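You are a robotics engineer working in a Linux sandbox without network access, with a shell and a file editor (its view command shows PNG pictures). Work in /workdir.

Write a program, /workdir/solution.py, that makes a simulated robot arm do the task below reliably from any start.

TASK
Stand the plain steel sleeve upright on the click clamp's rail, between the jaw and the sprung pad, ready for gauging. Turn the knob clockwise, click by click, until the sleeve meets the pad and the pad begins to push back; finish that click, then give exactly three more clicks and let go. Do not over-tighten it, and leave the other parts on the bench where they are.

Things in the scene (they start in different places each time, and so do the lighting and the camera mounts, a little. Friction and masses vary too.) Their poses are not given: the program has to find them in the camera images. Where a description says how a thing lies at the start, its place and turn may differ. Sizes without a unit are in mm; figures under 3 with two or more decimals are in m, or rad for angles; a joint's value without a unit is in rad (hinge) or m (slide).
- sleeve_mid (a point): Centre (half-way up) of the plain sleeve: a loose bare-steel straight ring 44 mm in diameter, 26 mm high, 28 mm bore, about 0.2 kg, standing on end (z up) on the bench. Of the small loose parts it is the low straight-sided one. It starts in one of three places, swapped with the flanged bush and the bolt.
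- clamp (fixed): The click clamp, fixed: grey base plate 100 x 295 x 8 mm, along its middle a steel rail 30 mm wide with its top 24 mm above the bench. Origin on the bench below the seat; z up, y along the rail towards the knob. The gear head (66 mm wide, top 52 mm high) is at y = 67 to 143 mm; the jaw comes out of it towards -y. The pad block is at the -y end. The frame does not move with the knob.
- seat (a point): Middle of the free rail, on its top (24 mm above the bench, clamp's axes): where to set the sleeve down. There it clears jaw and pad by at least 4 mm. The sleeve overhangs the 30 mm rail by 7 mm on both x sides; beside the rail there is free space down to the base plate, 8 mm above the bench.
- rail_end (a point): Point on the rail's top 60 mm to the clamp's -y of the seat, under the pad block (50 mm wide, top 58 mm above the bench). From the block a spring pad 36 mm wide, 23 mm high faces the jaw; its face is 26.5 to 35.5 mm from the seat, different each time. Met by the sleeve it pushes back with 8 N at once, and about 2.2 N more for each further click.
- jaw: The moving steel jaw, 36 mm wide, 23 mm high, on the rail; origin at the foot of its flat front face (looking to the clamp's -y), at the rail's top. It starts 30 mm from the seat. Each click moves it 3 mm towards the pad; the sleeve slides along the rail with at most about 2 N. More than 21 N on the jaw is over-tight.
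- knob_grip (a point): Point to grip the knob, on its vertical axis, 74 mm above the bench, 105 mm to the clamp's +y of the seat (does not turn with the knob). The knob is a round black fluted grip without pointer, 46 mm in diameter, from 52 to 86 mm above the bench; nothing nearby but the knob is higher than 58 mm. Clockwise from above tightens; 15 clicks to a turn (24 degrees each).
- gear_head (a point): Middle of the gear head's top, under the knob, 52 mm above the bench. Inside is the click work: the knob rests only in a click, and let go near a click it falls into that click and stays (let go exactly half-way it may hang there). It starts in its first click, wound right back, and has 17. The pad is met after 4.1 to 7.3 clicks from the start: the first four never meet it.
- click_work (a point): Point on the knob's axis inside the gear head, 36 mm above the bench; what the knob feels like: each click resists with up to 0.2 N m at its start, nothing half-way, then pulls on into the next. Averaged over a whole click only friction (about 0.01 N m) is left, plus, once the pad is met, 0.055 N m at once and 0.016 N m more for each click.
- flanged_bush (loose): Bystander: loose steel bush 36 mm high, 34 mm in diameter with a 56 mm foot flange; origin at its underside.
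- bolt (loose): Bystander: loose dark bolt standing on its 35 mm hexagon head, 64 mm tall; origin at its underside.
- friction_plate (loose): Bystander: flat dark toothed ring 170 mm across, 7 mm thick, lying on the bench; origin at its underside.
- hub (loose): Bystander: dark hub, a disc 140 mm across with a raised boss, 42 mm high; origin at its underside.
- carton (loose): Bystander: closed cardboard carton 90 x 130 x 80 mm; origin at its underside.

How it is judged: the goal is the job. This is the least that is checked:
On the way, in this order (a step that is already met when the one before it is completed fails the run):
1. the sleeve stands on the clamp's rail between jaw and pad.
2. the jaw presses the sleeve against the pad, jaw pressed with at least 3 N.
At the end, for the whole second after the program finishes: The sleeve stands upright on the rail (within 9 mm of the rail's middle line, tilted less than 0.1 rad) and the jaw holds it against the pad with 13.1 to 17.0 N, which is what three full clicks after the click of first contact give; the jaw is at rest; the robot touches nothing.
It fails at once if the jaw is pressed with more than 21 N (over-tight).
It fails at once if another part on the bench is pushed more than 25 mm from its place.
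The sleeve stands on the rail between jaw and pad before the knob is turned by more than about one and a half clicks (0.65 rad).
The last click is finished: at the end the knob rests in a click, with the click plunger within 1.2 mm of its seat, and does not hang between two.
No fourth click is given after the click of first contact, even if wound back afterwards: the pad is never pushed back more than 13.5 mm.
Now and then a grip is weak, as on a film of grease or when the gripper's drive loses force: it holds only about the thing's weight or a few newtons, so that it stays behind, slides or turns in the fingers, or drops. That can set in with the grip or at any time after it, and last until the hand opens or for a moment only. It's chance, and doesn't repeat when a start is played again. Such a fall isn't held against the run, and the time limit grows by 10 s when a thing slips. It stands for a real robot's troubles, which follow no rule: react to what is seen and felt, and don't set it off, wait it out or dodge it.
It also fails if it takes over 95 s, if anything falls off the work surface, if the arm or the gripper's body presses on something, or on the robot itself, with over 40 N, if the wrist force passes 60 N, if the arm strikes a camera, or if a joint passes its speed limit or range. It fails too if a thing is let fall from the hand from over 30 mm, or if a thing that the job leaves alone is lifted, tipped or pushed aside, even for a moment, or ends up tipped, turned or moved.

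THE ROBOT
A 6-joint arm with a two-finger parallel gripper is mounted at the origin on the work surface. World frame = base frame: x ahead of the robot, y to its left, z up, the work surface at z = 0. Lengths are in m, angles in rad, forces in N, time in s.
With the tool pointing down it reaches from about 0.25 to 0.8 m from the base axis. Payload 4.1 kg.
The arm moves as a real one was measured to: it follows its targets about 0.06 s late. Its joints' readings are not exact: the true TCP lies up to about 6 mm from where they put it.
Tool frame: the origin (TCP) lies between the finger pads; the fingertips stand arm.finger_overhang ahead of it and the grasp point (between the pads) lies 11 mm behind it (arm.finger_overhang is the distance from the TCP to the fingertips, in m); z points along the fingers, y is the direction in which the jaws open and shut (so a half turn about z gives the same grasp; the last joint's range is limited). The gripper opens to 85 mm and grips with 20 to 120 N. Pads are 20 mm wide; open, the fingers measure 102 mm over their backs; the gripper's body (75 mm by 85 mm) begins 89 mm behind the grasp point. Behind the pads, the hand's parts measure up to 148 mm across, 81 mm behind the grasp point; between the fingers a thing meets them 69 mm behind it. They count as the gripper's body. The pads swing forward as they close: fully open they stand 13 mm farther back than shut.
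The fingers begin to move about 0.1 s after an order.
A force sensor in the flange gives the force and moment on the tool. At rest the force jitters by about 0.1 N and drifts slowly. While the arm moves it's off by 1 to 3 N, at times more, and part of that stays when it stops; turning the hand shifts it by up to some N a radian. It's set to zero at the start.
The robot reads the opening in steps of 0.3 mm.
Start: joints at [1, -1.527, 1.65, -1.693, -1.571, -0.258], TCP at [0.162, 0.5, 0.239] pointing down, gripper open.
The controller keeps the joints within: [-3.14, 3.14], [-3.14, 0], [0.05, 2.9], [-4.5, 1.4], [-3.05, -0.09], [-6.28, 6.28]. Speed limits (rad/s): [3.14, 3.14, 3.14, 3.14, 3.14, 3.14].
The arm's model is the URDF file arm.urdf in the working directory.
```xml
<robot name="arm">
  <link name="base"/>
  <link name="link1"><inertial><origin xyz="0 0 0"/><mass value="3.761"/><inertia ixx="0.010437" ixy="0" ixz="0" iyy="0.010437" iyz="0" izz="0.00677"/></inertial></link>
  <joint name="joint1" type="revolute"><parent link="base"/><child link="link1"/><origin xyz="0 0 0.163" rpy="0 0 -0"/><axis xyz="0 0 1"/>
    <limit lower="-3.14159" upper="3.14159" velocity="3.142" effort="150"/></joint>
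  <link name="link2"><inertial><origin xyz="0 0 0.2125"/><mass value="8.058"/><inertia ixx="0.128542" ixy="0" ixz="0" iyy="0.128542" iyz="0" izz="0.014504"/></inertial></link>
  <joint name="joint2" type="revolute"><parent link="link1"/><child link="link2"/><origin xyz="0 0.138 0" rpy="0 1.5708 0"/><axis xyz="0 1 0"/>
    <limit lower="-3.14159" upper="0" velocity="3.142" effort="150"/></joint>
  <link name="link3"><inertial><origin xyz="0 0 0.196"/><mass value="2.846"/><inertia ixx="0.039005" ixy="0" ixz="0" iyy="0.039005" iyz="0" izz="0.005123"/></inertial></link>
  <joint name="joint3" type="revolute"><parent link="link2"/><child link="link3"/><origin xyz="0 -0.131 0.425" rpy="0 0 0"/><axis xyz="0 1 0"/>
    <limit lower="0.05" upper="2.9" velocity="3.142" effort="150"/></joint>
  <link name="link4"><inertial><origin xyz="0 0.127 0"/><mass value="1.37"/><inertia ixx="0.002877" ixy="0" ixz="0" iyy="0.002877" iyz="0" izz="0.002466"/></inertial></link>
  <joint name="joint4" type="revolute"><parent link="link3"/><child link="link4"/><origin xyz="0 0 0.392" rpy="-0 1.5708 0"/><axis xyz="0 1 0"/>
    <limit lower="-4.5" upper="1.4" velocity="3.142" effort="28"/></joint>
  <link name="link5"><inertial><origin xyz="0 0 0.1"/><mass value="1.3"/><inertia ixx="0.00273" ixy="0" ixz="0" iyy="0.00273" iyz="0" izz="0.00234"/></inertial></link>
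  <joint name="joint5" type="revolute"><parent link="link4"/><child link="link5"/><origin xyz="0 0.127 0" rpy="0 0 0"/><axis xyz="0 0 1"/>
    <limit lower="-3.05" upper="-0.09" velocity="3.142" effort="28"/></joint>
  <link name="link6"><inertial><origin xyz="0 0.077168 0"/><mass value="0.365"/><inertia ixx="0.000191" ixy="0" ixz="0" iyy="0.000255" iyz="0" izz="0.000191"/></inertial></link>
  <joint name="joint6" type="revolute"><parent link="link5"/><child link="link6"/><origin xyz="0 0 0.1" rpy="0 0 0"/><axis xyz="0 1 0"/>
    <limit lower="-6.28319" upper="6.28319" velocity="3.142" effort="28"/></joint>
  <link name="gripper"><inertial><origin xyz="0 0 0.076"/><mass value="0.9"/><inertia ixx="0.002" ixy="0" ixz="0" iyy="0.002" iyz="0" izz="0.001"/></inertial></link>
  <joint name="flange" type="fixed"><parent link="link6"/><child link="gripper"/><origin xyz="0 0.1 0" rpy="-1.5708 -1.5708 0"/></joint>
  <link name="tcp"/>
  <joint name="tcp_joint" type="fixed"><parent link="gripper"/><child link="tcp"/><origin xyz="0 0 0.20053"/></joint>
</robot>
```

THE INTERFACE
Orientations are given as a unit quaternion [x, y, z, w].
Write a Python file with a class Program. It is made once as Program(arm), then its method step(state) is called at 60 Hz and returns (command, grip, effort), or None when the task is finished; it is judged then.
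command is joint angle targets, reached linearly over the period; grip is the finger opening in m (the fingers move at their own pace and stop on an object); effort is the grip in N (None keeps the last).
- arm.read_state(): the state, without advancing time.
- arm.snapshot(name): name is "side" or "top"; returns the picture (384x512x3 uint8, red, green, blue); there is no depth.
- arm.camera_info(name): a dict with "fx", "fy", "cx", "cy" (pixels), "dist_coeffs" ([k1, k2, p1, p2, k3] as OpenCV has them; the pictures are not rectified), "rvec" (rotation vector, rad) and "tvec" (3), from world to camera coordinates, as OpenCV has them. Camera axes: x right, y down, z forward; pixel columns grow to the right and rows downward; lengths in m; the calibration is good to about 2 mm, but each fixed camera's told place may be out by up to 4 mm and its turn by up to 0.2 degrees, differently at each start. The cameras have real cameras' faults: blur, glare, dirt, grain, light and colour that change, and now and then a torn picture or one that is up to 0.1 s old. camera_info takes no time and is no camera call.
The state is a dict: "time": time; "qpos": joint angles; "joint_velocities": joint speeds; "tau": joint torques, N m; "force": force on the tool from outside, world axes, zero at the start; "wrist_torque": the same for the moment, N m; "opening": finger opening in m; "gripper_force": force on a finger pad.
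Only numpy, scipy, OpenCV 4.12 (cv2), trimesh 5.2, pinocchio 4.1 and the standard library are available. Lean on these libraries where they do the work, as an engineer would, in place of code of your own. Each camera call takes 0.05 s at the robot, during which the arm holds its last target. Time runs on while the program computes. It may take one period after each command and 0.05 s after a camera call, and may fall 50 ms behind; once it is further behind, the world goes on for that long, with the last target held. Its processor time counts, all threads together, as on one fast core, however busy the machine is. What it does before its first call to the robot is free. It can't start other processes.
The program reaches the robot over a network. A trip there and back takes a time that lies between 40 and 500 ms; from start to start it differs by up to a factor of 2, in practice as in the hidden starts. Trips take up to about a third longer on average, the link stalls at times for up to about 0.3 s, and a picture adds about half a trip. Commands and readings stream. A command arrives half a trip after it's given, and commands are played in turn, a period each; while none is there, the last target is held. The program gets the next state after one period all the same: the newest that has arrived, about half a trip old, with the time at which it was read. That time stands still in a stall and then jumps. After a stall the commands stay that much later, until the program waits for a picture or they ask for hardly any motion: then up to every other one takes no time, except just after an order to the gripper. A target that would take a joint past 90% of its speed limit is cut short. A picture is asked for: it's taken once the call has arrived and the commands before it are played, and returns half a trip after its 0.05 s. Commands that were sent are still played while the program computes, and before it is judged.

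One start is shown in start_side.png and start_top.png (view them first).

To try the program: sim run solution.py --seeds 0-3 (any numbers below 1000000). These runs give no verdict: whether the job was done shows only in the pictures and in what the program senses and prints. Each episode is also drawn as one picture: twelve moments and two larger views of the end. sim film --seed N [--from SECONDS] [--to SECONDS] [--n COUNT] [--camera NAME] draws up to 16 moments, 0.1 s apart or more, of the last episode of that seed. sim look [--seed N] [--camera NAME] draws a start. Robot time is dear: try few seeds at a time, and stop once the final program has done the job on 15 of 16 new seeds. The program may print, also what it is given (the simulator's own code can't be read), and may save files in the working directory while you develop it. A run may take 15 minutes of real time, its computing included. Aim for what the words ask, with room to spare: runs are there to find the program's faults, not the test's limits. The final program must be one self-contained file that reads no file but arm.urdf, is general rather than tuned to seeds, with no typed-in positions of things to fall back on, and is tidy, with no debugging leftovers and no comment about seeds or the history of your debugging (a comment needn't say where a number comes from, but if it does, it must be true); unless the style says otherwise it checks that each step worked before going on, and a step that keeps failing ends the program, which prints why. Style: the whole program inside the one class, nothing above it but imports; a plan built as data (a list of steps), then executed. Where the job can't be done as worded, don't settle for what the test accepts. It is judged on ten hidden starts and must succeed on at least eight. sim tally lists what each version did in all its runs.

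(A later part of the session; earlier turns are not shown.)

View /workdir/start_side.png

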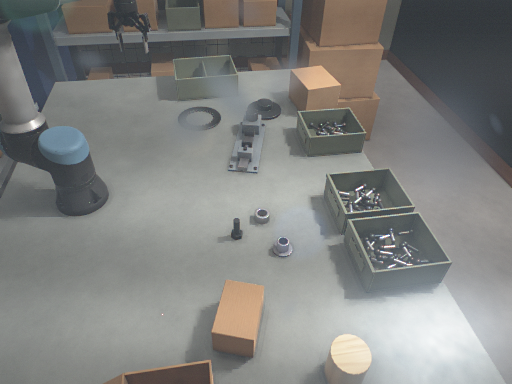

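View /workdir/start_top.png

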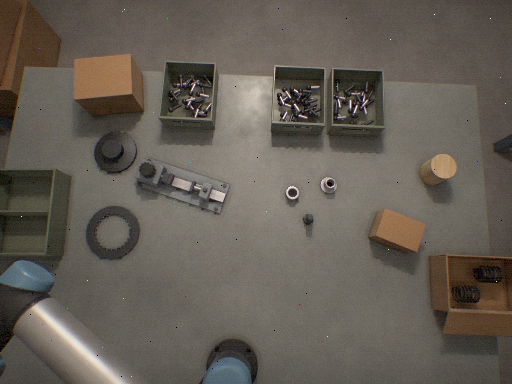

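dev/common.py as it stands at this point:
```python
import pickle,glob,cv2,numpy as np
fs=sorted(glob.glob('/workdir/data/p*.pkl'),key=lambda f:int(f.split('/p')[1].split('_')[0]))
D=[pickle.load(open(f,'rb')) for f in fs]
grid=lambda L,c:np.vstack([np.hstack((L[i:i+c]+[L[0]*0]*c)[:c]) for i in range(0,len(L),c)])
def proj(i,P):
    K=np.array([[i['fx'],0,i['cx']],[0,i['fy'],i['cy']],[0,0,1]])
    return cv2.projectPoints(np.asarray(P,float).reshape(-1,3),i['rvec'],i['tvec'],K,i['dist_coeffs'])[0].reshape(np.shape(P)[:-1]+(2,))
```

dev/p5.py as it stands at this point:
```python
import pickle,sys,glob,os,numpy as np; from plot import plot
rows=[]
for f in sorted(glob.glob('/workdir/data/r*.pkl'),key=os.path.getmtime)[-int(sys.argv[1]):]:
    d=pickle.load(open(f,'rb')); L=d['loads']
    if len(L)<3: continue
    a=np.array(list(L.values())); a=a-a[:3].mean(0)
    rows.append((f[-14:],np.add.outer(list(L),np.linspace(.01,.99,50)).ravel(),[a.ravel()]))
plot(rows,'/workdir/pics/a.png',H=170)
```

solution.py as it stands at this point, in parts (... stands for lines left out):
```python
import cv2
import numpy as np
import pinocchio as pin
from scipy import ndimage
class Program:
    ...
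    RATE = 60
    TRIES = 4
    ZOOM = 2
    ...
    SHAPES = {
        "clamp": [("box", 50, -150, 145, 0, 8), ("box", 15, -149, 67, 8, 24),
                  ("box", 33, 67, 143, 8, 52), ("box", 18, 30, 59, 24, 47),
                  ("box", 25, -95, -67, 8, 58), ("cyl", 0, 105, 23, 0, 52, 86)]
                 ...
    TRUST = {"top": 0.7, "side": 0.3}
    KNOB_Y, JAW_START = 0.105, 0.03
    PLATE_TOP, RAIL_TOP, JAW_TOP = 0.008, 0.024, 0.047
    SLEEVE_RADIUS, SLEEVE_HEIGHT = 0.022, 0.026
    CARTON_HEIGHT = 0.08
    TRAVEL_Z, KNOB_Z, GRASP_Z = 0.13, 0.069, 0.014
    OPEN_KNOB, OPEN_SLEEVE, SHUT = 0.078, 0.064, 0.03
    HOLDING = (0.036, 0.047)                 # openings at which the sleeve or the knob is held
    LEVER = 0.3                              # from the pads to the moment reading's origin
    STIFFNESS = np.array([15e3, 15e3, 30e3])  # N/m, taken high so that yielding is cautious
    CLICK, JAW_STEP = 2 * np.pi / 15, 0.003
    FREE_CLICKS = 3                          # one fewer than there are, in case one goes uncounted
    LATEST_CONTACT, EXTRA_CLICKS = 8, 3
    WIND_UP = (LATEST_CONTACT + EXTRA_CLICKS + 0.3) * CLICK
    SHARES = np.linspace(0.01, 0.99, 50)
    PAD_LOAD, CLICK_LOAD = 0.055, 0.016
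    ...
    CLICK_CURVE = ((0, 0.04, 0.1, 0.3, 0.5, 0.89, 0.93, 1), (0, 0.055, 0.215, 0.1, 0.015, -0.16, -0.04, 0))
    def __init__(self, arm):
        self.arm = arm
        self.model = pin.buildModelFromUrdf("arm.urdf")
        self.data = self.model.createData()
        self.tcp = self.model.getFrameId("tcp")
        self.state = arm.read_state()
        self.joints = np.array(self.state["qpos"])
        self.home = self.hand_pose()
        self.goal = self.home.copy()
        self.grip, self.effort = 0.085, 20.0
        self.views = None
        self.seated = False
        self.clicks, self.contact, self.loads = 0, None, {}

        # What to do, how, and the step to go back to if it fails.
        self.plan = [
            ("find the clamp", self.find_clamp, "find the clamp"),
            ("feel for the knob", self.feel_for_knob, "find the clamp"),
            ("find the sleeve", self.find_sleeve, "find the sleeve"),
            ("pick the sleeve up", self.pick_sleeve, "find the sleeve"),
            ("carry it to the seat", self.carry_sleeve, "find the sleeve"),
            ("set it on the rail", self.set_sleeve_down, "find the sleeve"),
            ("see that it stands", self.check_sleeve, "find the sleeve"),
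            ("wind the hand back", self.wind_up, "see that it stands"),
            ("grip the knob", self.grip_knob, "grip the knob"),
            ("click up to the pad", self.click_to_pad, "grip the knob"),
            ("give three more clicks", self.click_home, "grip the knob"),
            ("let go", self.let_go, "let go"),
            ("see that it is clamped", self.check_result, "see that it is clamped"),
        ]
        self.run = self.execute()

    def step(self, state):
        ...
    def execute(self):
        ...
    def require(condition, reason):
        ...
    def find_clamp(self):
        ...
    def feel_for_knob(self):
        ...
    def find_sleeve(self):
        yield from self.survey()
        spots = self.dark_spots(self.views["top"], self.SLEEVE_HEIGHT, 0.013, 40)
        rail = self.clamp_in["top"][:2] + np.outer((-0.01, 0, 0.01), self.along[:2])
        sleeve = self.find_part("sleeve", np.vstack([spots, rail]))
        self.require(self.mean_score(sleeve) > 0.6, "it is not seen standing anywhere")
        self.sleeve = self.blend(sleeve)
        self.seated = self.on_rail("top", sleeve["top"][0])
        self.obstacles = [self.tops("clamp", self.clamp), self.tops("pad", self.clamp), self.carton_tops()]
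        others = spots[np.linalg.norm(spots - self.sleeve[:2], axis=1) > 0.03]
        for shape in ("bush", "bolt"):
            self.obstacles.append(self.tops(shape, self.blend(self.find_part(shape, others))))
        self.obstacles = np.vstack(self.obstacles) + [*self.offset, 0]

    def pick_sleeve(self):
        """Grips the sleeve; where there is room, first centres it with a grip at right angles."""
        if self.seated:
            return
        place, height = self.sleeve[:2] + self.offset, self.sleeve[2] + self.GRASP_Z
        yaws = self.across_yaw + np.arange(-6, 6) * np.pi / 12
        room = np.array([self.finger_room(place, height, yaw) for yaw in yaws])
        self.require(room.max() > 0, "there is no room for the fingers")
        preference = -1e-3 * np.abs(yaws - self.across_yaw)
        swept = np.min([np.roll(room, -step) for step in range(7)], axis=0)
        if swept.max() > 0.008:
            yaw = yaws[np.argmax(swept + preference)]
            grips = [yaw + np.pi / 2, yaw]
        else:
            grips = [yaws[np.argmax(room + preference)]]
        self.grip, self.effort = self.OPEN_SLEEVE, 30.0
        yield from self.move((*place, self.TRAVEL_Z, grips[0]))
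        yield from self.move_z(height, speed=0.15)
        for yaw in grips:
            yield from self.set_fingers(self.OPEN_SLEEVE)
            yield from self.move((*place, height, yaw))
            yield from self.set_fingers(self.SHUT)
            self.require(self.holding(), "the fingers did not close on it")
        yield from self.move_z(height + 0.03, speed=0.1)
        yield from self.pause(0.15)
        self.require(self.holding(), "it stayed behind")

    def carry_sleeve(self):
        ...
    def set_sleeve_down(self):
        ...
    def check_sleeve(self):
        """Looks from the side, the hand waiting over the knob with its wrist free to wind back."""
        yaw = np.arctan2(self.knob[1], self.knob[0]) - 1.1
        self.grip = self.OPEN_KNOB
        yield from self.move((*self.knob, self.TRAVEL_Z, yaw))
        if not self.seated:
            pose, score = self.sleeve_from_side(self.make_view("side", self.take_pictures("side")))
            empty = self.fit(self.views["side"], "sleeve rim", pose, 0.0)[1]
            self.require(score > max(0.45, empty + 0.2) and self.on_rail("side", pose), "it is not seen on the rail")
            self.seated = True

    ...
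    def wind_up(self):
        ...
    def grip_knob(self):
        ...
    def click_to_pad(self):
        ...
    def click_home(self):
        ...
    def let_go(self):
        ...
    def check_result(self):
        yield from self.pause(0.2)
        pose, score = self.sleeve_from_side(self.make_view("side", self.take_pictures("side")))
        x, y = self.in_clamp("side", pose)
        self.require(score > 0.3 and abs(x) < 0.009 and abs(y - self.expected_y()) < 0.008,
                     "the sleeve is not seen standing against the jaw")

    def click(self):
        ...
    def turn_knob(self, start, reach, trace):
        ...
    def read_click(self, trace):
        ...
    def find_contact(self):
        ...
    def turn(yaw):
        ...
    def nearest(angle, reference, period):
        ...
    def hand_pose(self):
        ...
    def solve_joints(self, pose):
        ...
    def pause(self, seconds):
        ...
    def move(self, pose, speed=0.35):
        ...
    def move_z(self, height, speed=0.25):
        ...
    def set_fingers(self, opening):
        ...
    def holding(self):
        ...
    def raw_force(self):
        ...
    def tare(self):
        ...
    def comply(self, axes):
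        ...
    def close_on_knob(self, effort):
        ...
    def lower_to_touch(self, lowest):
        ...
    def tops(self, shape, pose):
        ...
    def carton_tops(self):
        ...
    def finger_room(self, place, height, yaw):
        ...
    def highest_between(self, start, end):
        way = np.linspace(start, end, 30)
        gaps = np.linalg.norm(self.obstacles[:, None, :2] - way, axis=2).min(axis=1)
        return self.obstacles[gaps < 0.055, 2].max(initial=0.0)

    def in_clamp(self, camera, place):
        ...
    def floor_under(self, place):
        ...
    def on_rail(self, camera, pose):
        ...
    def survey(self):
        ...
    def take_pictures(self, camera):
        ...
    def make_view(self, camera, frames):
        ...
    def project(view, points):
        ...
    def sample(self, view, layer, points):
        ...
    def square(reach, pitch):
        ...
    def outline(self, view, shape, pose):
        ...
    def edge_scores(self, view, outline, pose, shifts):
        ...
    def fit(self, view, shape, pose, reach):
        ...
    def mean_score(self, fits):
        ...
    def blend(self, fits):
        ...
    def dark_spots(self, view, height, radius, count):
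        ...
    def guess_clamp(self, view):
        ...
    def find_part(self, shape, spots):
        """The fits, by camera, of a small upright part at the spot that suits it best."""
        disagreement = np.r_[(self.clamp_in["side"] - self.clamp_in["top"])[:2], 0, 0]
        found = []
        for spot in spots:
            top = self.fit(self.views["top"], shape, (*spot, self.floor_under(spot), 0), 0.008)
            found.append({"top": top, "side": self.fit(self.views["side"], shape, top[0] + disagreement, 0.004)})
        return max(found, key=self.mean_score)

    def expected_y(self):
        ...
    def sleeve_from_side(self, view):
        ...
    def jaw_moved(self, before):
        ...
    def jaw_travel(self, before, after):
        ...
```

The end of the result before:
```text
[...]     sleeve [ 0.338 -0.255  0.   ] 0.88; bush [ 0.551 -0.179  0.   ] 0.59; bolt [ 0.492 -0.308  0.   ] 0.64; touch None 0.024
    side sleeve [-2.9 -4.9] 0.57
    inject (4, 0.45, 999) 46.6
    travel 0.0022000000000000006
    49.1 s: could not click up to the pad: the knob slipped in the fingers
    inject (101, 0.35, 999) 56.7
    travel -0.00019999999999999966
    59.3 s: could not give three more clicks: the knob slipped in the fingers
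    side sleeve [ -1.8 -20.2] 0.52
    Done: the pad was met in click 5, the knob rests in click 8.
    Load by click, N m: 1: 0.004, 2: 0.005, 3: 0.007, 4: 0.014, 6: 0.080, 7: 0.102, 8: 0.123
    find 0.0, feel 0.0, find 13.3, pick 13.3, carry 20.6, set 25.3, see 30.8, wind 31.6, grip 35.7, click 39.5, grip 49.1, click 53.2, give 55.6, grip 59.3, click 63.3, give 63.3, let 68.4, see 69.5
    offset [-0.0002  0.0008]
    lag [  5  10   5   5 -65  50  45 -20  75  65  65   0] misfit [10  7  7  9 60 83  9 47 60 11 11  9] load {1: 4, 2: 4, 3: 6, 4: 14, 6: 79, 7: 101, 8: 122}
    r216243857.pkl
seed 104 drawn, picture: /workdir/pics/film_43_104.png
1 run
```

```bash
cd /workdir; sim run solution.py --seeds 200-207 | grep -v 'printed\|drawn'
```

```text
seed 200: ran (63.09 s, 1.62 s of it while the program computed)
  peaks (forces smoothed over 0.04 s; joint_speed as a share of its limit): {'wrist_N': 19.85, 'joint_speed': 0.69}
    31.5 s: could not see that it stands: it is not seen on the rail
    Done: the pad was met in click 6, the knob rests in click 9.
    Load by click, N m: 1: 0.012, 2: 0.013, 3: 0.020, 4: 0.018, 5: 0.015, 6: 0.042, 7: 0.090, 8: 0.107, 9: 0.128
seed 201: ran (64.8 s, 1.71 s of it while the program computed)
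  peaks (forces smoothed over 0.04 s; joint_speed as a share of its limit): {'wrist_N': 13.36, 'joint_speed': 0.69}
    33.1 s: could not see that it stands: it is not seen on the rail
    Done: the pad was met in click 6, the knob rests in click 9.
    Load by click, N m: 1: 0.002, 2: 0.007, 3: 0.014, 4: 0.018, 5: 0.020, 6: 0.043, 7: 0.096, 8: 0.112, 9: 0.128
seed 202: ran (58.98 s, 1.21 s of it while the program computed)
  peaks (forces smoothed over 0.04 s; joint_speed as a share of its limit): {'wrist_N': 18.8, 'joint_speed': 0.69}
    Done: the pad was met in click 6, the knob rests in click 9.
    Load by click, N m: 1: 0.003, 2: 0.005, 3: 0.011, 4: 0.013, 5: 0.016, 6: 0.026, 7: 0.086, 8: 0.107, 9: 0.128
seed 203: ran (59.84 s, 1.28 s of it while the program computed)
  peaks (forces smoothed over 0.04 s; joint_speed as a share of its limit): {'wrist_N': 14.78, 'joint_speed': 0.69}
    Done: the pad was met in click 5, the knob rests in click 8.
    Load by click, N m: 1: 0.008, 2: 0.009, 3: 0.017, 4: 0.020, 5: 0.040, 6: 0.088, 7: 0.104, 8: 0.119
seed 204: ran (60.47 s, 1.22 s of it while the program computed)
  peaks (forces smoothed over 0.04 s; joint_speed as a share of its limit): {'wrist_N': 16.36, 'joint_speed': 0.69}
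    Done: the pad was met in click 7, the knob rests in click 10.
    Load by click, N m: 1: 0.005, 2: 0.003, 3: 0.015, 4: 0.017, 5: 0.020, 6: 0.024, 7: 0.051, 8: 0.105, 9: 0.122, 10: 0.141
seed 205: ran (62.41 s, 1.17 s of it while the program computed)
  peaks (forces smoothed over 0.04 s; joint_speed as a share of its limit): {'wrist_N': 14.26, 'joint_speed': 0.69}
    Done: the pad was met in click 7, the knob rests in click 10.
    Load by click, N m: 1: 0.008, 2: 0.013, 3: 0.030, 4: 0.031, 5: 0.034, 6: 0.032, 7: 0.032, 8: 0.096, 9: 0.107, 10: 0.120
seed 206: ran (56.61 s, 1.19 s of it while the program computed)
  peaks (forces smoothed over 0.04 s; joint_speed as a share of its limit): {'wrist_N': 17.47, 'joint_speed': 0.69}
    Done: the pad was met in click 7, the knob rests in click 10.
    Load by click, N m: 1: 0.013, 2: 0.022, 3: 0.012, 4: 0.009, 5: 0.001, 6: -0.010, 7: 0.001, 8: 0.069, 9: 0.088, 10: 0.110
seed 207: ran (60.3 s, 1.29 s of it while the program computed)
  peaks (forces smoothed over 0.04 s; joint_speed as a share of its limit): {'wrist_N': 16.99, 'joint_speed': 0.69}
    Done: the pad was met in click 6, the knob rests in click 9.
    Load by click, N m: 1: 0.007, 2: 0.013, 3: 0.022, 4: 0.027, 5: 0.029, 6: 0.043, 7: 0.097, 8: 0.112, 9: 0.125
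8 run
```

```bash
cd /workdir; sim run solution.py --seeds 208-215 | grep -v 'printed\|drawn'; sim tally | tail -7; python3 - <<'E'
import cv2,glob,os,numpy as np
L=[]
for s in range(200,216):
    im=cv2.imread(max(glob.glob('pics/film_*_%d.png'%s),key=os.path.getmtime))[675:,600:]
    c=cv2.resize(im[100:380,200:420],None,fx=1.8,fy=1.8,interpolation=cv2.INTER_CUBIC); cv2.putText(c,str(s),(5,20),0,.7,(0,255,255),2); L.append(c)
for k in(0,1): cv2.imwrite('pics/end%d.png'%k,np.vstack([np.hstack(L[i:i+4]) for i in(8*k,8*k+4)]))
E
```

View /workdir/pics/end0.png

View /workdir/pics/end1.png

```text
seed 208: ran (59.13 s, 1.68 s of it while the program computed)
  peaks (forces smoothed over 0.04 s; joint_speed as a share of its limit): {'wrist_N': 14.92, 'joint_speed': 0.69}
    29.7 s: could not see that it stands: it is not seen on the rail
    Done: the pad was met in click 5, the knob rests in click 8.
    Load by click, N m: 1: 0.012, 2: 0.017, 3: 0.021, 4: 0.020, 5: 0.028, 6: 0.085, 7: 0.103, 8: 0.123
seed 209: ran (57.78 s, 1.18 s of it while the program computed)
  peaks (forces smoothed over 0.04 s; joint_speed as a share of its limit): {'wrist_N': 24.44, 'joint_speed': 0.69}
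    Done: the pad was met in click 5, the knob rests in click 8.
    Load by click, N m: 1: 0.017, 2: 0.025, 3: 0.028, 4: 0.023, 5: 0.028, 6: 0.083, 7: 0.092, 8: 0.104
seed 210: ran (56.03 s, 1.13 s of it while the program computed)
  peaks (forces smoothed over 0.04 s; joint_speed as a share of its limit): {'wrist_N': 13.19, 'joint_speed': 0.69}
    Done: the pad was met in click 6, the knob rests in click 9.
    Load by click, N m: 1: 0.018, 2: 0.023, 3: 0.031, 4: 0.025, 5: 0.023, 6: 0.053, 7: 0.095, 8: 0.111, 9: 0.123
seed 211: ran (61.89 s, 1.61 s of it while the program computed)
  peaks (forces smoothed over 0.04 s; joint_speed as a share of its limit): {'wrist_N': 18.11, 'joint_speed': 0.69}
    31.5 s: could not see that it stands: it is not seen on the rail
    Done: the pad was met in click 5, the knob rests in click 8.
    Load by click, N m: 1: 0.006, 2: 0.013, 3: 0.021, 4: 0.024, 5: 0.067, 6: 0.098, 7: 0.115, 8: 0.131
seed 212: ran (58.55 s, 1.04 s of it while the program computed)
  peaks (forces smoothed over 0.04 s; joint_speed as a share of its limit): {'wrist_N': 18.38, 'joint_speed': 0.69}
    Done: the pad was met in click 7, the knob rests in click 10.
    Load by click, N m: 1: 0.001, 2: 0.010, 3: 0.015, 4: 0.019, 5: 0.016, 6: 0.016, 7: 0.031, 8: 0.086, 9: 0.100, 10: 0.115
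seed 213: ran (54.04 s, 1.14 s of it while the program computed)
  peaks (forces smoothed over 0.04 s; joint_speed as a share of its limit): {'wrist_N': 14.08, 'joint_speed': 0.69}
    Done: the pad was met in click 5, the knob rests in click 8.
    Load by click, N m: 1: 0.011, 2: 0.016, 3: 0.023, 4: 0.025, 5: 0.040, 6: 0.088, 7: 0.107, 8: 0.119
seed 214: ran (56.54 s, 1.13 s of it while the program computed)
  peaks (forces smoothed over 0.04 s; joint_speed as a share of its limit): {'wrist_N': 19.29, 'joint_speed': 0.69}
    Done: the pad was met in click 5, the knob rests in click 8.
    Load by click, N m: 1: 0.005, 2: 0.010, 3: 0.016, 4: 0.023, 5: 0.035, 6: 0.092, 7: 0.112, 8: 0.128
seed 215: ran (57.21 s, 1.12 s of it while the program computed)
  peaks (forces smoothed over 0.04 s; joint_speed as a share of its limit): {'wrist_N': 16.63, 'joint_speed': 0.69}
    Done: the pad was met in click 7, the knob rests in click 10.
    Load by click, N m: 1: 0.002, 2: 0.003, 3: 0.009, 4: 0.014, 5: 0.018, 6: 0.018, 7: 0.020, 8: 0.086, 9: 0.106, 10: 0.120
8 run
version 8, dev/run.py: 8 runs, on seeds 5-12; peak wrist force 21 N, highest fall 0 mm, largest shift of a thing to be left alone 0 mm
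version 9, dev/runa.py: 2 runs, on seeds 8-9; peak wrist force 21 N, highest fall 70 mm, largest shift of a thing to be left alone 0 mm
version 10, dev/runb.py: 1 runs, on seeds 11; peak wrist force 9 N, highest fall 51 mm, largest shift of a thing to be left alone 0 mm
version 11, solution.py: 8 runs, on seeds 100-107; peak wrist force 24 N, highest fall 0 mm, largest shift of a thing to be left alone 0 mm
version 12, dev/run.py: 2 runs, on seeds 103-104; peak wrist force 24 N, highest fall 0 mm, largest shift of a thing to be left alone 0 mm
version 13, dev/runb.py: 1 runs, on seeds 104; peak wrist force 17 N, highest fall 0 mm, largest shift of a thing to be left alone 0 mm
version 14, solution.py as it stands: 16 runs, on seeds 200-215; peak wrist force 24 N, highest fall 0 mm, largest shift of a thing to be left alone 100 mm
```

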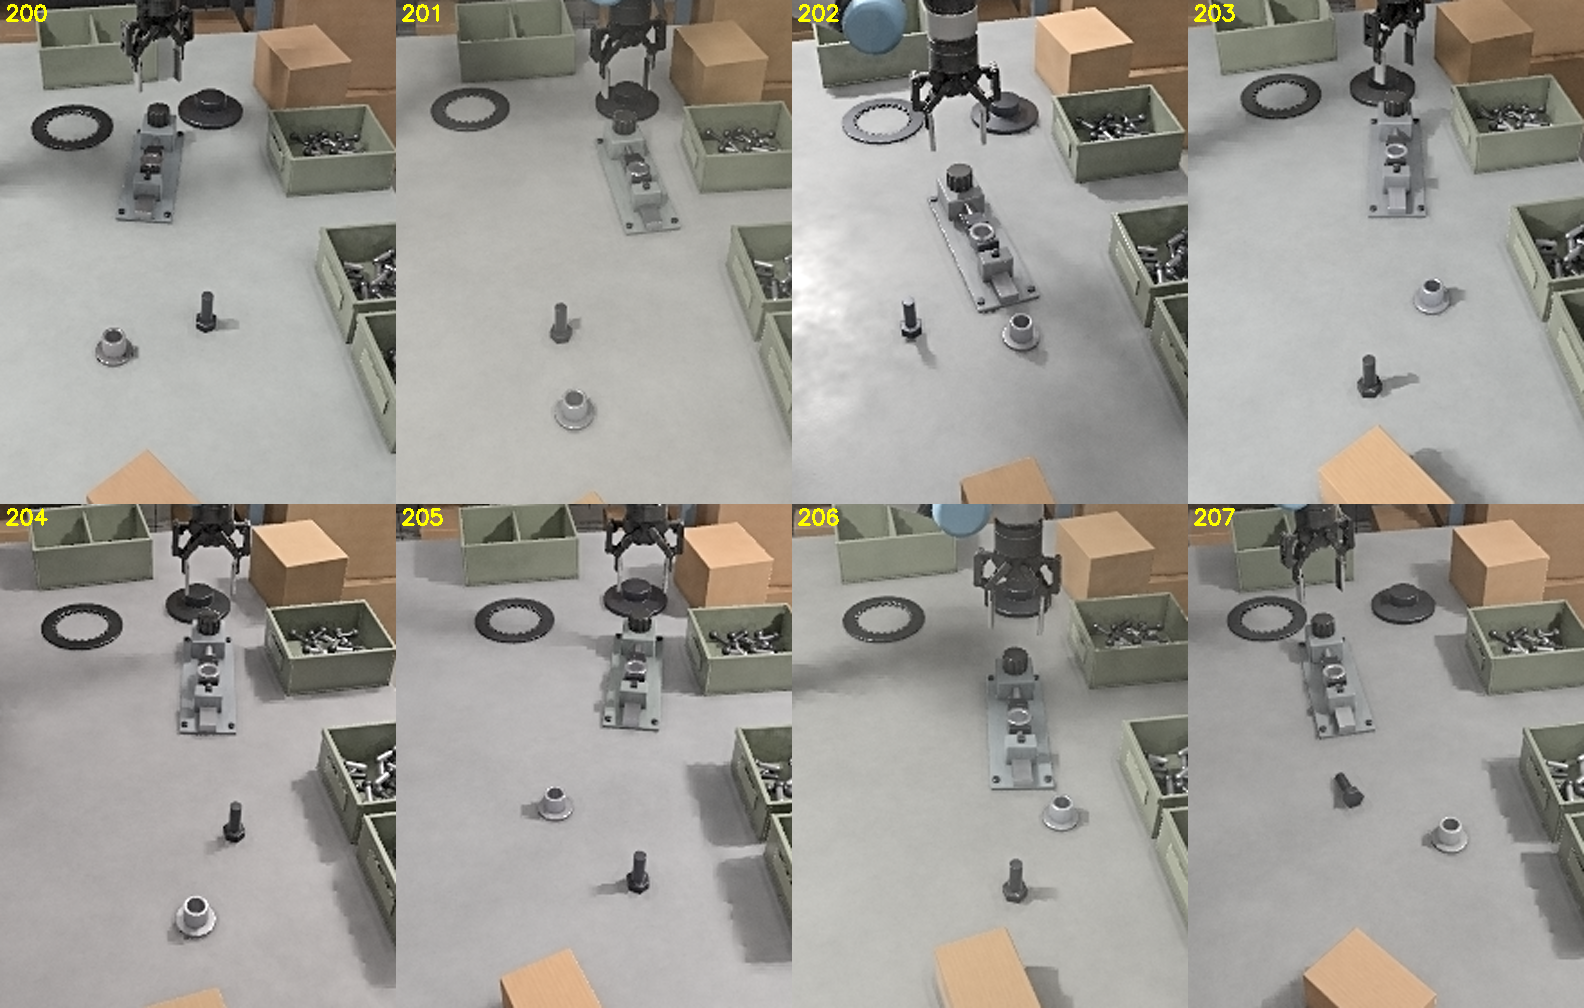

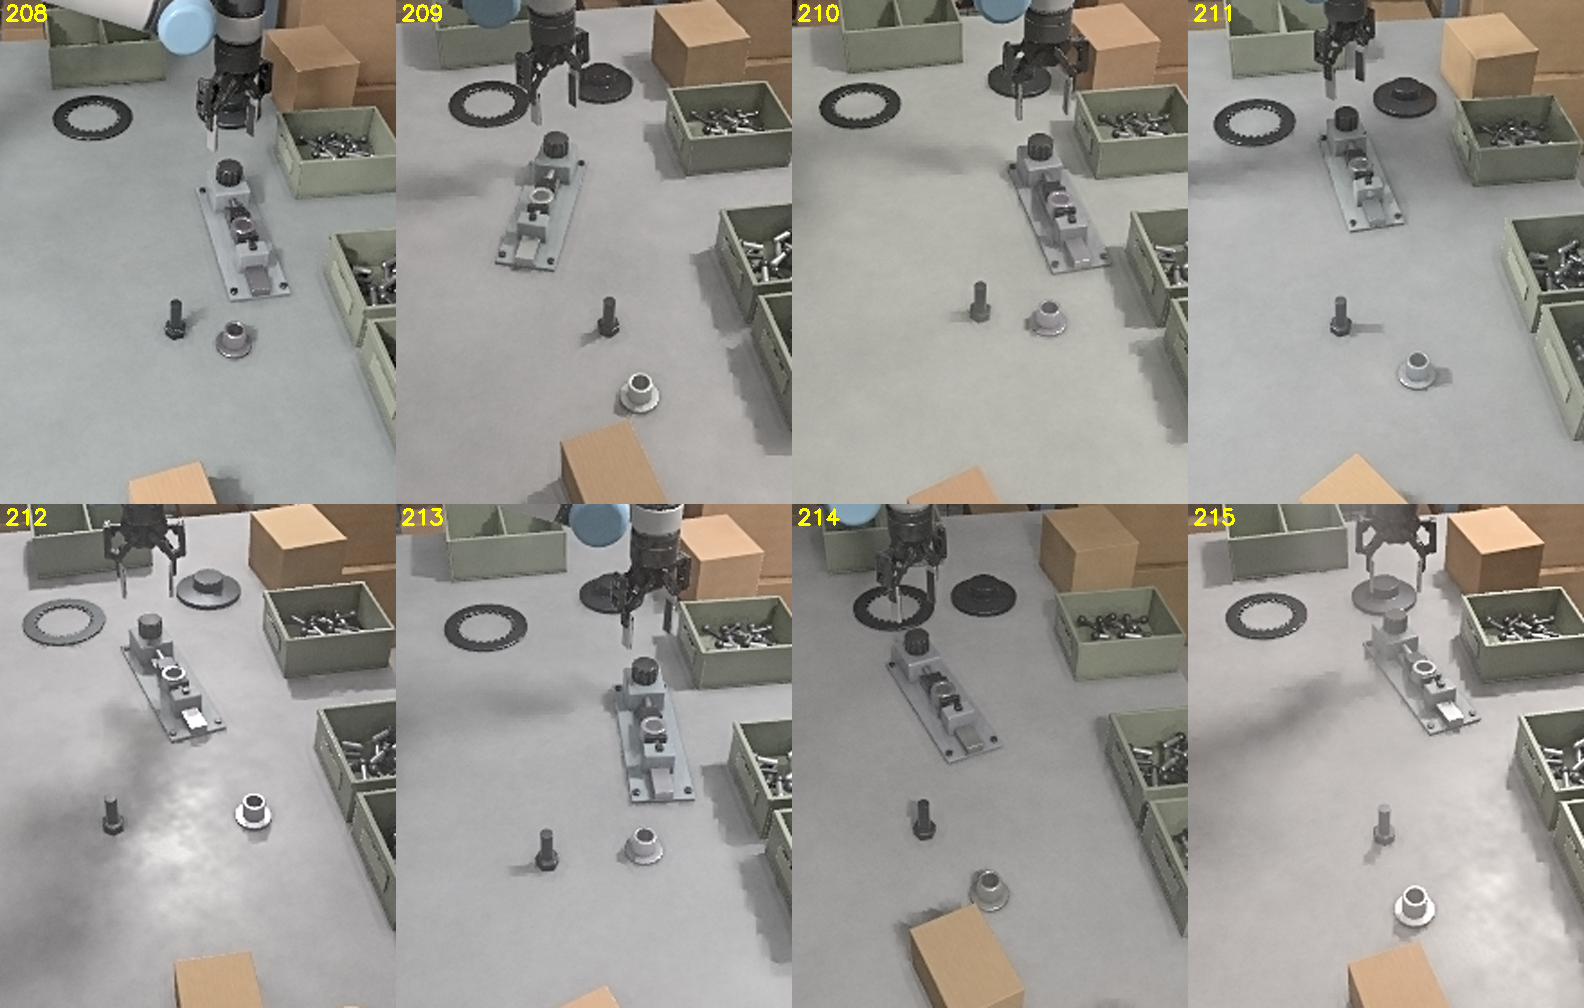

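```bash
cd /workdir; sim film --seed 207 --from 14 --to 26 --n 16 --camera side; cat > dev/probe2.py <<'E'
import pickle
Base=Program
class Program(Base):
    def __init__(s,arm):
        super().__init__(arm)
        d={'info':{n:arm.camera_info(n) for n in('top','side')},**{n:s.take_pictures(n) for n in('top','side')}}
        pickle.dump(d,open('/workdir/data/p12_207.pkl','wb'))
    def step(s,st): return None
E
cp pics/part_*_207.png pics/keep207.png; cat solution.py dev/probe2.py > dev/runp.py; sim run dev/runp.py --seeds 207 >/dev/null; cat > dev/t12.py <<'E'
from common import *
import sys; sys.path.insert(0,'/workdir')
from solution import Program
d=D[-1]
p=Program.__new__(Program); p.arm=type('A',(),{'camera_info':staticmethod(lambda n:d['info'][n]),'finger_overhang':.008})
p.views={n:p.make_view(n,d[n]) for n in('top','side')}; p.offset=np.zeros(2)
list(p.find_clamp()); list(p.find_sleeve()); print(p.clamp,p.sleeve)
spots=p.dark_spots(p.views['top'],.026,.013,40)
for sh in('bush','bolt'):
    r=sorted([p.find_part(sh,[s]) for s in spots],key=p.mean_score)[::-1]
    print(sh,[(p.blend(x)[:2].round(3).tolist(),round(x['top'][1],2),round(x['side'][1],2)) for x in r[:4]])
im=cv2.resize(d['top'][0],None,fx=2,fy=2)
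for q in p.project(p.views['top'],p.obstacles).astype(int): im[q[1],q[0]]=(255,0,0)
cv2.imwrite('/workdir/pics/a.png',im[...,::-1])
E
python3 dev/t12.py
```

View /workdir/pics/keep207.png

View /workdir/pics/a.png

```text
picture: /workdir/pics/part_1_207.png
[0.45809528 0.1821439  0.         0.05595988] [ 0.5282 -0.4234  0.      0.    ]
bush [([0.587, -0.226], 0.72, 0.59), ([0.525, -0.426], 0.5, 0.39), ([0.46, 0.301], 0.55, 0.07), ([0.458, -0.149], 0.41, 0.22)]
bolt [([0.58, -0.225], 0.56, 0.28), ([0.527, -0.425], 0.52, 0.34), ([0.449, -0.153], 0.57, 0.07), ([0.421, 0.038], 0.33, 0.37)]
```

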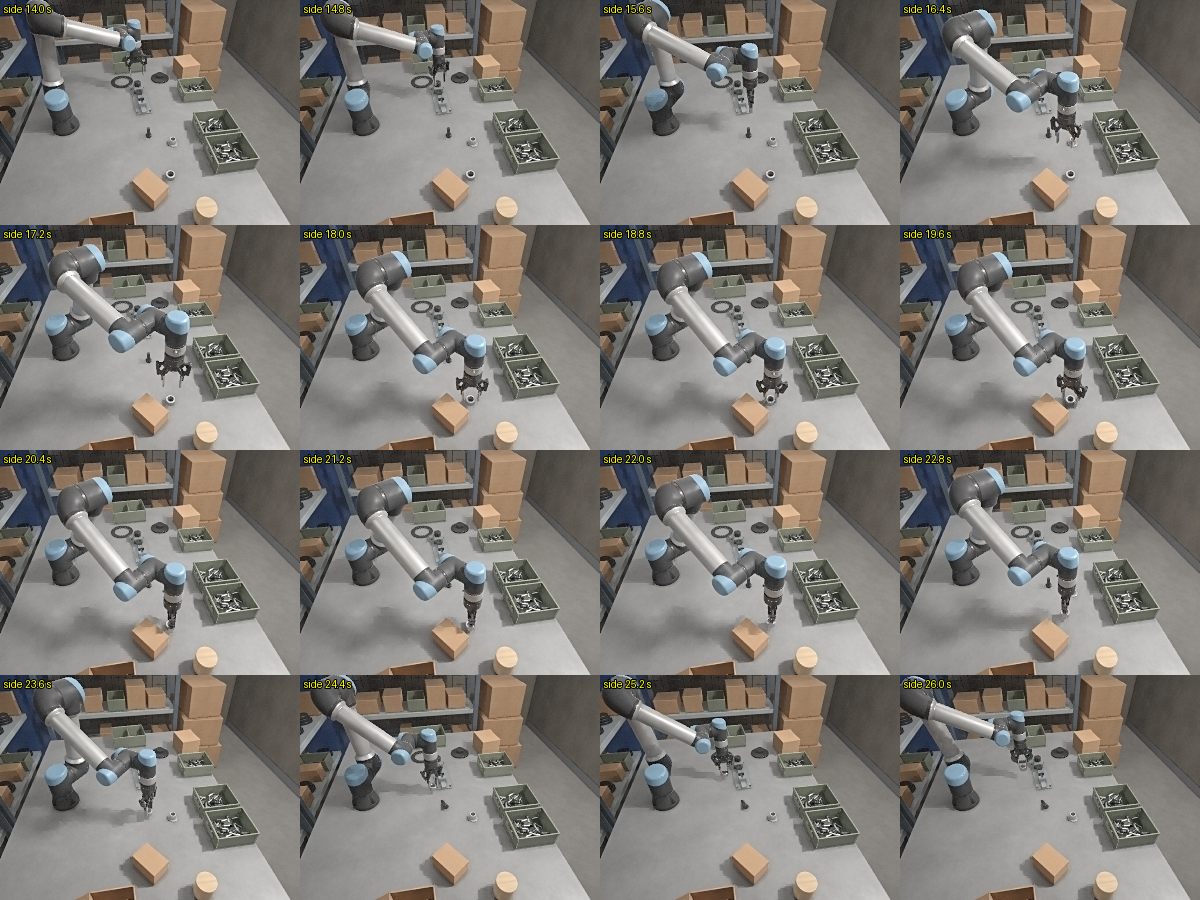

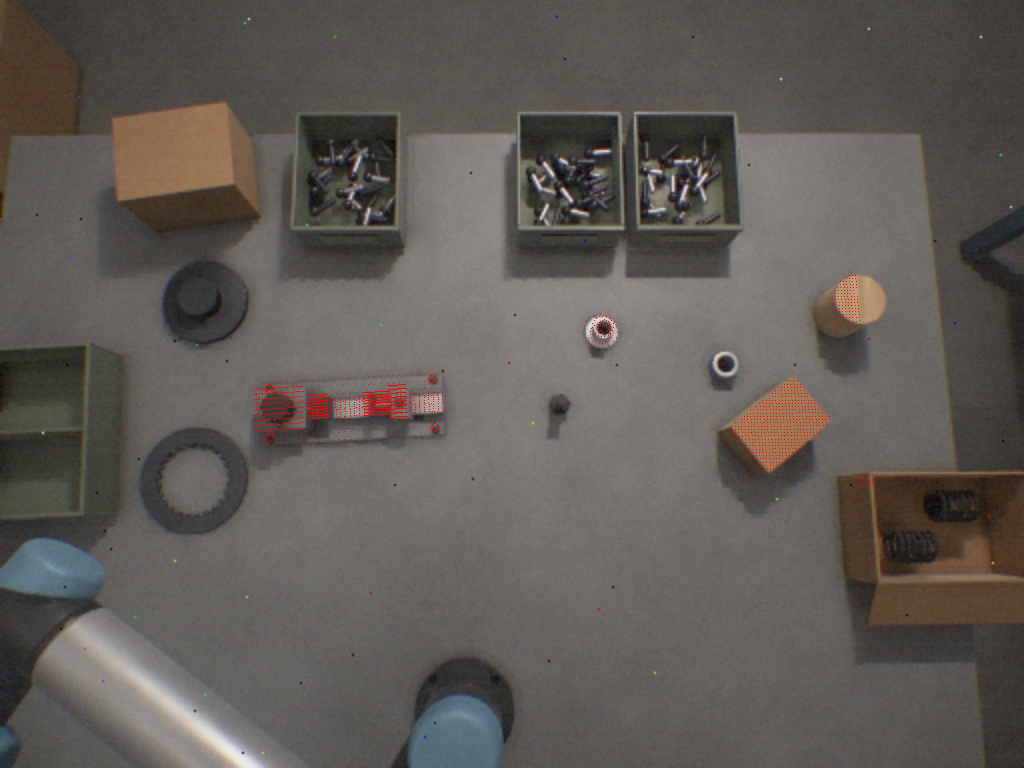

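```bash
cd /workdir; python3 - <<'E'
s=open('solution.py').read()
a=s.index('        self.obstacles = [self.tops("clamp"'); b=s.index('    def pick_sleeve')
s=s[:a]+'''        obstacles = [self.tops("clamp", self.clamp), self.tops("pad", self.clamp), self.carton_tops()]
        taken, self.bystanders, self.unseen_height = self.sleeve, {}, 0.0
        for shape in ("bush", "bolt"):
            spots = spots[np.linalg.norm(spots - taken[:2], axis=1) > 0.04]
            part = self.find_part(shape, spots)
            tops = self.tops(shape, self.blend(part))
            if min(score for _, score in part.values()) > 0.45:
                taken, self.bystanders[shape] = self.blend(part), part["side"]
                obstacles.append(tops)
            else:
                print(f"The {shape} is not seen clearly, so the sleeve will be carried above its height.")
                self.unseen_height = max(self.unseen_height, tops[:, 2].max())
        self.obstacles = np.vstack(obstacles) + [*self.offset, 0]

'''+s[b:]
s=s.replace(".max(initial=0.0)",".max(initial=self.unseen_height)")
s=s.replace("self.floor_under(spot), 0), 0.008)","self.floor_under(spot), 0), 0.018)").replace("top[0] + disagreement, 0.004)","top[0] + disagreement, 0.008)")
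s=s.replace('''        pose, score = self.sleeve_from_side(self.make_view("side", self.take_pictures("side")))
        x, y = self.in_clamp("side", pose)
''','''        view = self.make_view("side", self.take_pictures("side"))
        for shape, (pose, score) in self.bystanders.items():
            self.require(self.fit(view, shape, pose, 0.0)[1] > 0.6 * score, f"the {shape} is not where it was")
        pose, score = self.sleeve_from_side(view)
        x, y = self.in_clamp("side", pose)
''').replace("see that it is clamped","see that all is in place")
open('solution.py','w').write(s)
E
cat > dev/t13.py <<'E'
from common import *
import sys,time; sys.path.insert(0,'/workdir')
from solution import Program
R=[pickle.load(open(f,'rb')) for f in sorted(glob.glob('/workdir/data/r*.pkl'))]
X=D+[dict(info=r['info'],top=r['pics'][i][3],side=r['pics'][i+1][3],last=r['pics'][-1][3]) for r in R for i in range(len(r['pics'])-1) if r['pics'][i][2]=='top']
for d in X:
    p=Program.__new__(Program); p.arm=type('A',(),{'camera_info':staticmethod(lambda n:d['info'][n]),'finger_overhang':.008})
    p.views={n:p.make_view(n,d[n]) for n in('top','side')}; p.offset=np.zeros(2); o=[]
    fp=p.find_part
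    def w(sh,sp):
        r=fp(sh,sp); o.append('%s %s %.2f %.2f'%(sh,p.blend(r)[:3].round(3),r['top'][1],r['side'][1])); return r
    p.find_part=w; list(p.find_clamp()); t=time.process_time()
    try:
        list(p.find_sleeve())
        if 'last' in d: v=p.make_view('side',d['last']); o.append(str([round(p.fit(v,sh,q,0.)[1]/sc,2) for sh,(q,sc) in p.bystanders.items()]))
    except RuntimeError as e: o.append(str(e))
    print(' | '.join(o),round(time.process_time()-t,2))
E
OMP_NUM_THREADS=1 python3 dev/t13.py
```

```text
The bush is not seen clearly, so the sleeve will be carried above its height.
sleeve [ 0.492 -0.311  0.   ] 0.92 0.92 | bush [ 0.575 -0.191  0.   ] 0.44 0.59 | bolt [ 0.48  -0.212  0.   ] 0.71 0.68 0.59
The bush is not seen clearly, so the sleeve will be carried above its height.
sleeve [ 0.527 -0.199  0.   ] 0.79 0.80 | bush [ 0.507 -0.304  0.   ] 0.44 0.65 | bolt [ 0.593 -0.219  0.   ] 0.62 0.75 0.6
sleeve [ 0.5   -0.146  0.   ] 0.80 0.89 | bush [ 0.474 -0.311  0.   ] 0.48 0.74 | bolt [ 0.584 -0.172  0.   ] 0.66 0.53 0.57
sleeve [ 0.567 -0.107  0.   ] 0.86 0.70 | bush [ 0.552 -0.332  0.   ] 0.49 0.73 | bolt [ 0.437 -0.168  0.   ] 0.66 0.63 0.59
sleeve [ 0.507 -0.151  0.   ] 0.81 0.74 | bush [ 0.45  -0.219  0.   ] 0.49 0.62 | bolt [ 0.501 -0.337  0.   ] 0.57 0.66 0.56
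sleeve [ 0.472 -0.201  0.   ] 0.70 0.75 | bush [ 0.589 -0.194  0.   ] 0.52 0.59 | bolt [ 0.505 -0.328  0.   ] 0.72 0.59 0.58
sleeve [ 0.526 -0.235  0.   ] 0.80 0.77 | bush [ 0.465 -0.356  0.   ] 0.51 0.57 | bolt [ 0.469 -0.194  0.   ] 0.69 0.65 0.57
sleeve [ 0.545 -0.305  0.   ] 0.91 0.82 | bush [ 0.461 -0.352  0.   ] 0.51 0.52 | bolt [ 0.604 -0.213  0.   ] 0.66 0.72 0.56
sleeve [ 0.375 -0.264  0.   ] 0.80 0.75 | bush [ 0.515 -0.348  0.   ] 0.48 0.56 | bolt [ 0.579 -0.244  0.   ] 0.69 0.66 0.59
The bush is not seen clearly, so the sleeve will be carried above its height.
sleeve [ 0.475 -0.292  0.   ] 0.81 0.94 | bush [ 0.521 -0.221  0.   ] 0.38 0.77 | bolt [ 0.406 -0.188  0.   ] 0.67 0.65 0.6
sleeve [ 0.522 -0.122  0.   ] 0.75 0.77 | bush [ 0.503 -0.351  0.   ] 0.50 0.61 | bolt [ 0.569 -0.228  0.   ] 0.62 0.73 0.59
The bush is not seen clearly, so the sleeve will be carried above its height.
sleeve [ 0.402 -0.402  0.   ] 0.89 0.81 | bush [ 0.59 -0.23  0.  ] 0.40 0.64 | bolt [ 0.499 -0.206  0.   ] 0.65 0.70 0.58
sleeve [ 0.528 -0.423  0.   ] 0.89 0.82 | bush [ 0.587 -0.226  0.   ] 0.72 0.59 | bolt [ 0.455 -0.151  0.   ] 0.57 0.67 0.58
The bush is not seen clearly, so the sleeve will be carried above its height.
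sleeve [ 0.492 -0.311  0.   ] 0.92 0.92 | bush [ 0.575 -0.191  0.   ] 0.43 0.59 | bolt [ 0.48  -0.212  0.   ] 0.71 0.68 | [0.99] 0.63
The bush is not seen clearly, so the sleeve will be carried above its height.
sleeve [ 0.527 -0.199  0.   ] 0.79 0.80 | bush [ 0.507 -0.304  0.   ] 0.44 0.65 | bolt [ 0.593 -0.219  0.   ] 0.63 0.75 | [0.99] 0.63
The bush is not seen clearly, so the sleeve will be carried above its height.
sleeve [ 0.527 -0.199  0.   ] 0.79 0.79 | bush [ 0.507 -0.304  0.   ] 0.44 0.65 | bolt [ 0.593 -0.219  0.   ] 0.63 0.76 | [0.98] 0.63
sleeve [ 0.567 -0.107  0.   ] 0.86 0.70 | bush [ 0.552 -0.332  0.   ] 0.49 0.73 | bolt [ 0.437 -0.169  0.   ] 0.62 0.64 | [0.97, 1.09] 0.64
sleeve [ 0.507 -0.15   0.   ] 0.81 0.73 | bush [ 0.45  -0.219  0.   ] 0.50 0.65 | bolt [ 0.5   -0.337  0.   ] 0.57 0.66 | [1.03, 1.01] 0.63
sleeve [ 0.5   -0.146  0.   ] 0.80 0.90 | bush [ 0.474 -0.311  0.   ] 0.48 0.74 | bolt [ 0.584 -0.172  0.   ] 0.65 0.53 | [0.98, 0.99] 0.62
sleeve [ 0.507 -0.151  0.   ] 0.81 0.74 | bush [ 0.45  -0.219  0.   ] 0.50 0.63 | bolt [ 0.5   -0.337  0.   ] 0.57 0.67 | [1.05, 0.98] 0.61
sleeve [0.517 0.067 0.024] 0.84 0.45 | bush [ 0.45  -0.219  0.   ] 0.50 0.63 | bolt [ 0.501 -0.337  0.   ] 0.57 0.67 | [1.06, 0.99] 0.63
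The bush is not seen clearly, so the sleeve will be carried above its height.
sleeve [ 0.492 -0.311  0.   ] 0.92 0.92 | bush [ 0.575 -0.191  0.   ] 0.43 0.59 | bolt [ 0.48  -0.212  0.   ] 0.71 0.68 | [0.99] 0.66
sleeve [ 0.375 -0.264  0.   ] 0.80 0.74 | bush [ 0.515 -0.348  0.   ] 0.48 0.55 | bolt [ 0.579 -0.244  0.   ] 0.69 0.66 | [1.04, 0.99] 0.68
sleeve [ 0.545 -0.305  0.   ] 0.91 0.82 | bush [ 0.461 -0.352  0.   ] 0.51 0.52 | bolt [ 0.604 -0.213  0.   ] 0.66 0.73 | [1.0, 1.0] 0.62
sleeve [ 0.526 -0.235  0.   ] 0.80 0.77 | bush [ 0.464 -0.356  0.   ] 0.52 0.57 | bolt [ 0.469 -0.194  0.   ] 0.67 0.65 | [0.98, 1.0] 0.62
sleeve [0.449 0.152 0.024] 0.85 0.37 | bush [ 0.464 -0.356  0.   ] 0.50 0.57 | bolt [ 0.469 -0.195  0.   ] 0.69 0.64 | [0.99, 1.0] 0.6
sleeve [ 0.473 -0.201  0.   ] 0.70 0.74 | bush [ 0.589 -0.194  0.   ] 0.52 0.59 | bolt [ 0.505 -0.328  0.   ] 0.72 0.59 | [1.05, 1.09] 0.65
The bush is not seen clearly, so the sleeve will be carried above its height.
sleeve [ 0.402 -0.402  0.   ] 0.89 0.79 | bush [ 0.59 -0.23  0.  ] 0.38 0.64 | bolt [ 0.5   -0.206  0.   ] 0.65 0.70 | [1.0] 0.64
The bush is not seen clearly, so the sleeve will be carried above its height.
sleeve [ 0.475 -0.292  0.   ] 0.81 0.94 | bush [ 0.521 -0.22   0.   ] 0.38 0.77 | bolt [ 0.405 -0.19   0.   ] 0.65 0.65 | [1.07] 0.63
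sleeve [ 0.522 -0.122  0.   ] 0.76 0.77 | bush [ 0.503 -0.351  0.   ] 0.49 0.58 | bolt [ 0.569 -0.228  0.   ] 0.62 0.73 | [1.09, 0.98] 0.64
The bush is not seen clearly, so the sleeve will be carried above its height.
sleeve [ 0.483 -0.212  0.   ] 0.83 0.80 | bush [ 0.559 -0.174  0.   ] 0.40 0.64 | bolt [ 0.489 -0.335  0.   ] 0.64 0.75 | [1.01] 0.62
sleeve [ 0.545 -0.305  0.   ] 0.91 0.82 | bush [ 0.461 -0.352  0.   ] 0.51 0.52 | bolt [ 0.604 -0.213  0.   ] 0.66 0.72 | [1.0, 1.01] 0.64
sleeve [ 0.475 -0.001  0.   ] 0.86 0.78 | bush [ 0.461 -0.352  0.   ] 0.51 0.52 | bolt [ 0.604 -0.213  0.   ] 0.67 0.72 | [1.01, 1.0] 0.63
The bush is not seen clearly, so the sleeve will be carried above its height.
sleeve [ 0.475 -0.292  0.   ] 0.81 0.94 | bush [ 0.521 -0.22   0.   ] 0.38 0.77 | bolt [ 0.405 -0.19   0.   ] 0.65 0.65 | [1.07] 0.64
The bush is not seen clearly, so the sleeve will be carried above its height.
sleeve [0.408 0.003 0.   ] 0.78 0.87 | bush [ 0.521 -0.221  0.   ] 0.38 0.77 | bolt [ 0.406 -0.188  0.   ] 0.68 0.65 | [1.08] 0.63
The bush is not seen clearly, so the sleeve will be carried above its height.
sleeve [ 0.402 -0.402  0.   ] 0.89 0.79 | bush [ 0.59 -0.23  0.  ] 0.38 0.64 | bolt [ 0.5   -0.206  0.   ] 0.65 0.70 | [1.01] 0.63
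sleeve [0.542 0.281 0.024] 0.57 0.47 | it is not seen standing anywhere 0.19
sleeve [0.542 0.281 0.024] 0.58 0.45 | it is not seen standing anywhere 0.19
sleeve [0.542 0.281 0.024] 0.56 0.47 | it is not seen standing anywhere 0.19
sleeve [0.542 0.281 0.024] 0.59 0.46 | it is not seen standing anywhere 0.19
sleeve [ 0.338 -0.255  0.   ] 0.91 0.81 | bush [ 0.551 -0.179  0.   ] 0.46 0.89 | bolt [ 0.492 -0.308  0.   ] 0.61 0.71 | [1.0, 1.01] 0.61
sleeve [ 0.501 -0.22   0.   ] 0.85 0.79 | bush [ 0.609 -0.218  0.   ] 0.50 0.52 | bolt [ 0.423 -0.239  0.   ] 0.73 0.61 | [1.0, 1.0] 0.63
sleeve [ 0.494 -0.226  0.   ] 0.84 0.74 | bush [ 0.609 -0.218  0.   ] 0.51 0.52 | bolt [ 0.423 -0.24   0.   ] 0.73 0.61 | [1.01, 1.01] 0.64
sleeve [ 0.439 -0.024  0.024] 0.91 0.46 | bush [ 0.609 -0.218  0.   ] 0.51 0.50 | bolt [ 0.423 -0.239  0.   ] 0.73 0.60 | [1.05, 1.02] 0.63
sleeve [ 0.338 -0.255  0.   ] 0.91 0.81 | bush [ 0.551 -0.179  0.   ] 0.46 0.89 | bolt [ 0.492 -0.308  0.   ] 0.61 0.71 | [1.0, 0.98] 0.62
```

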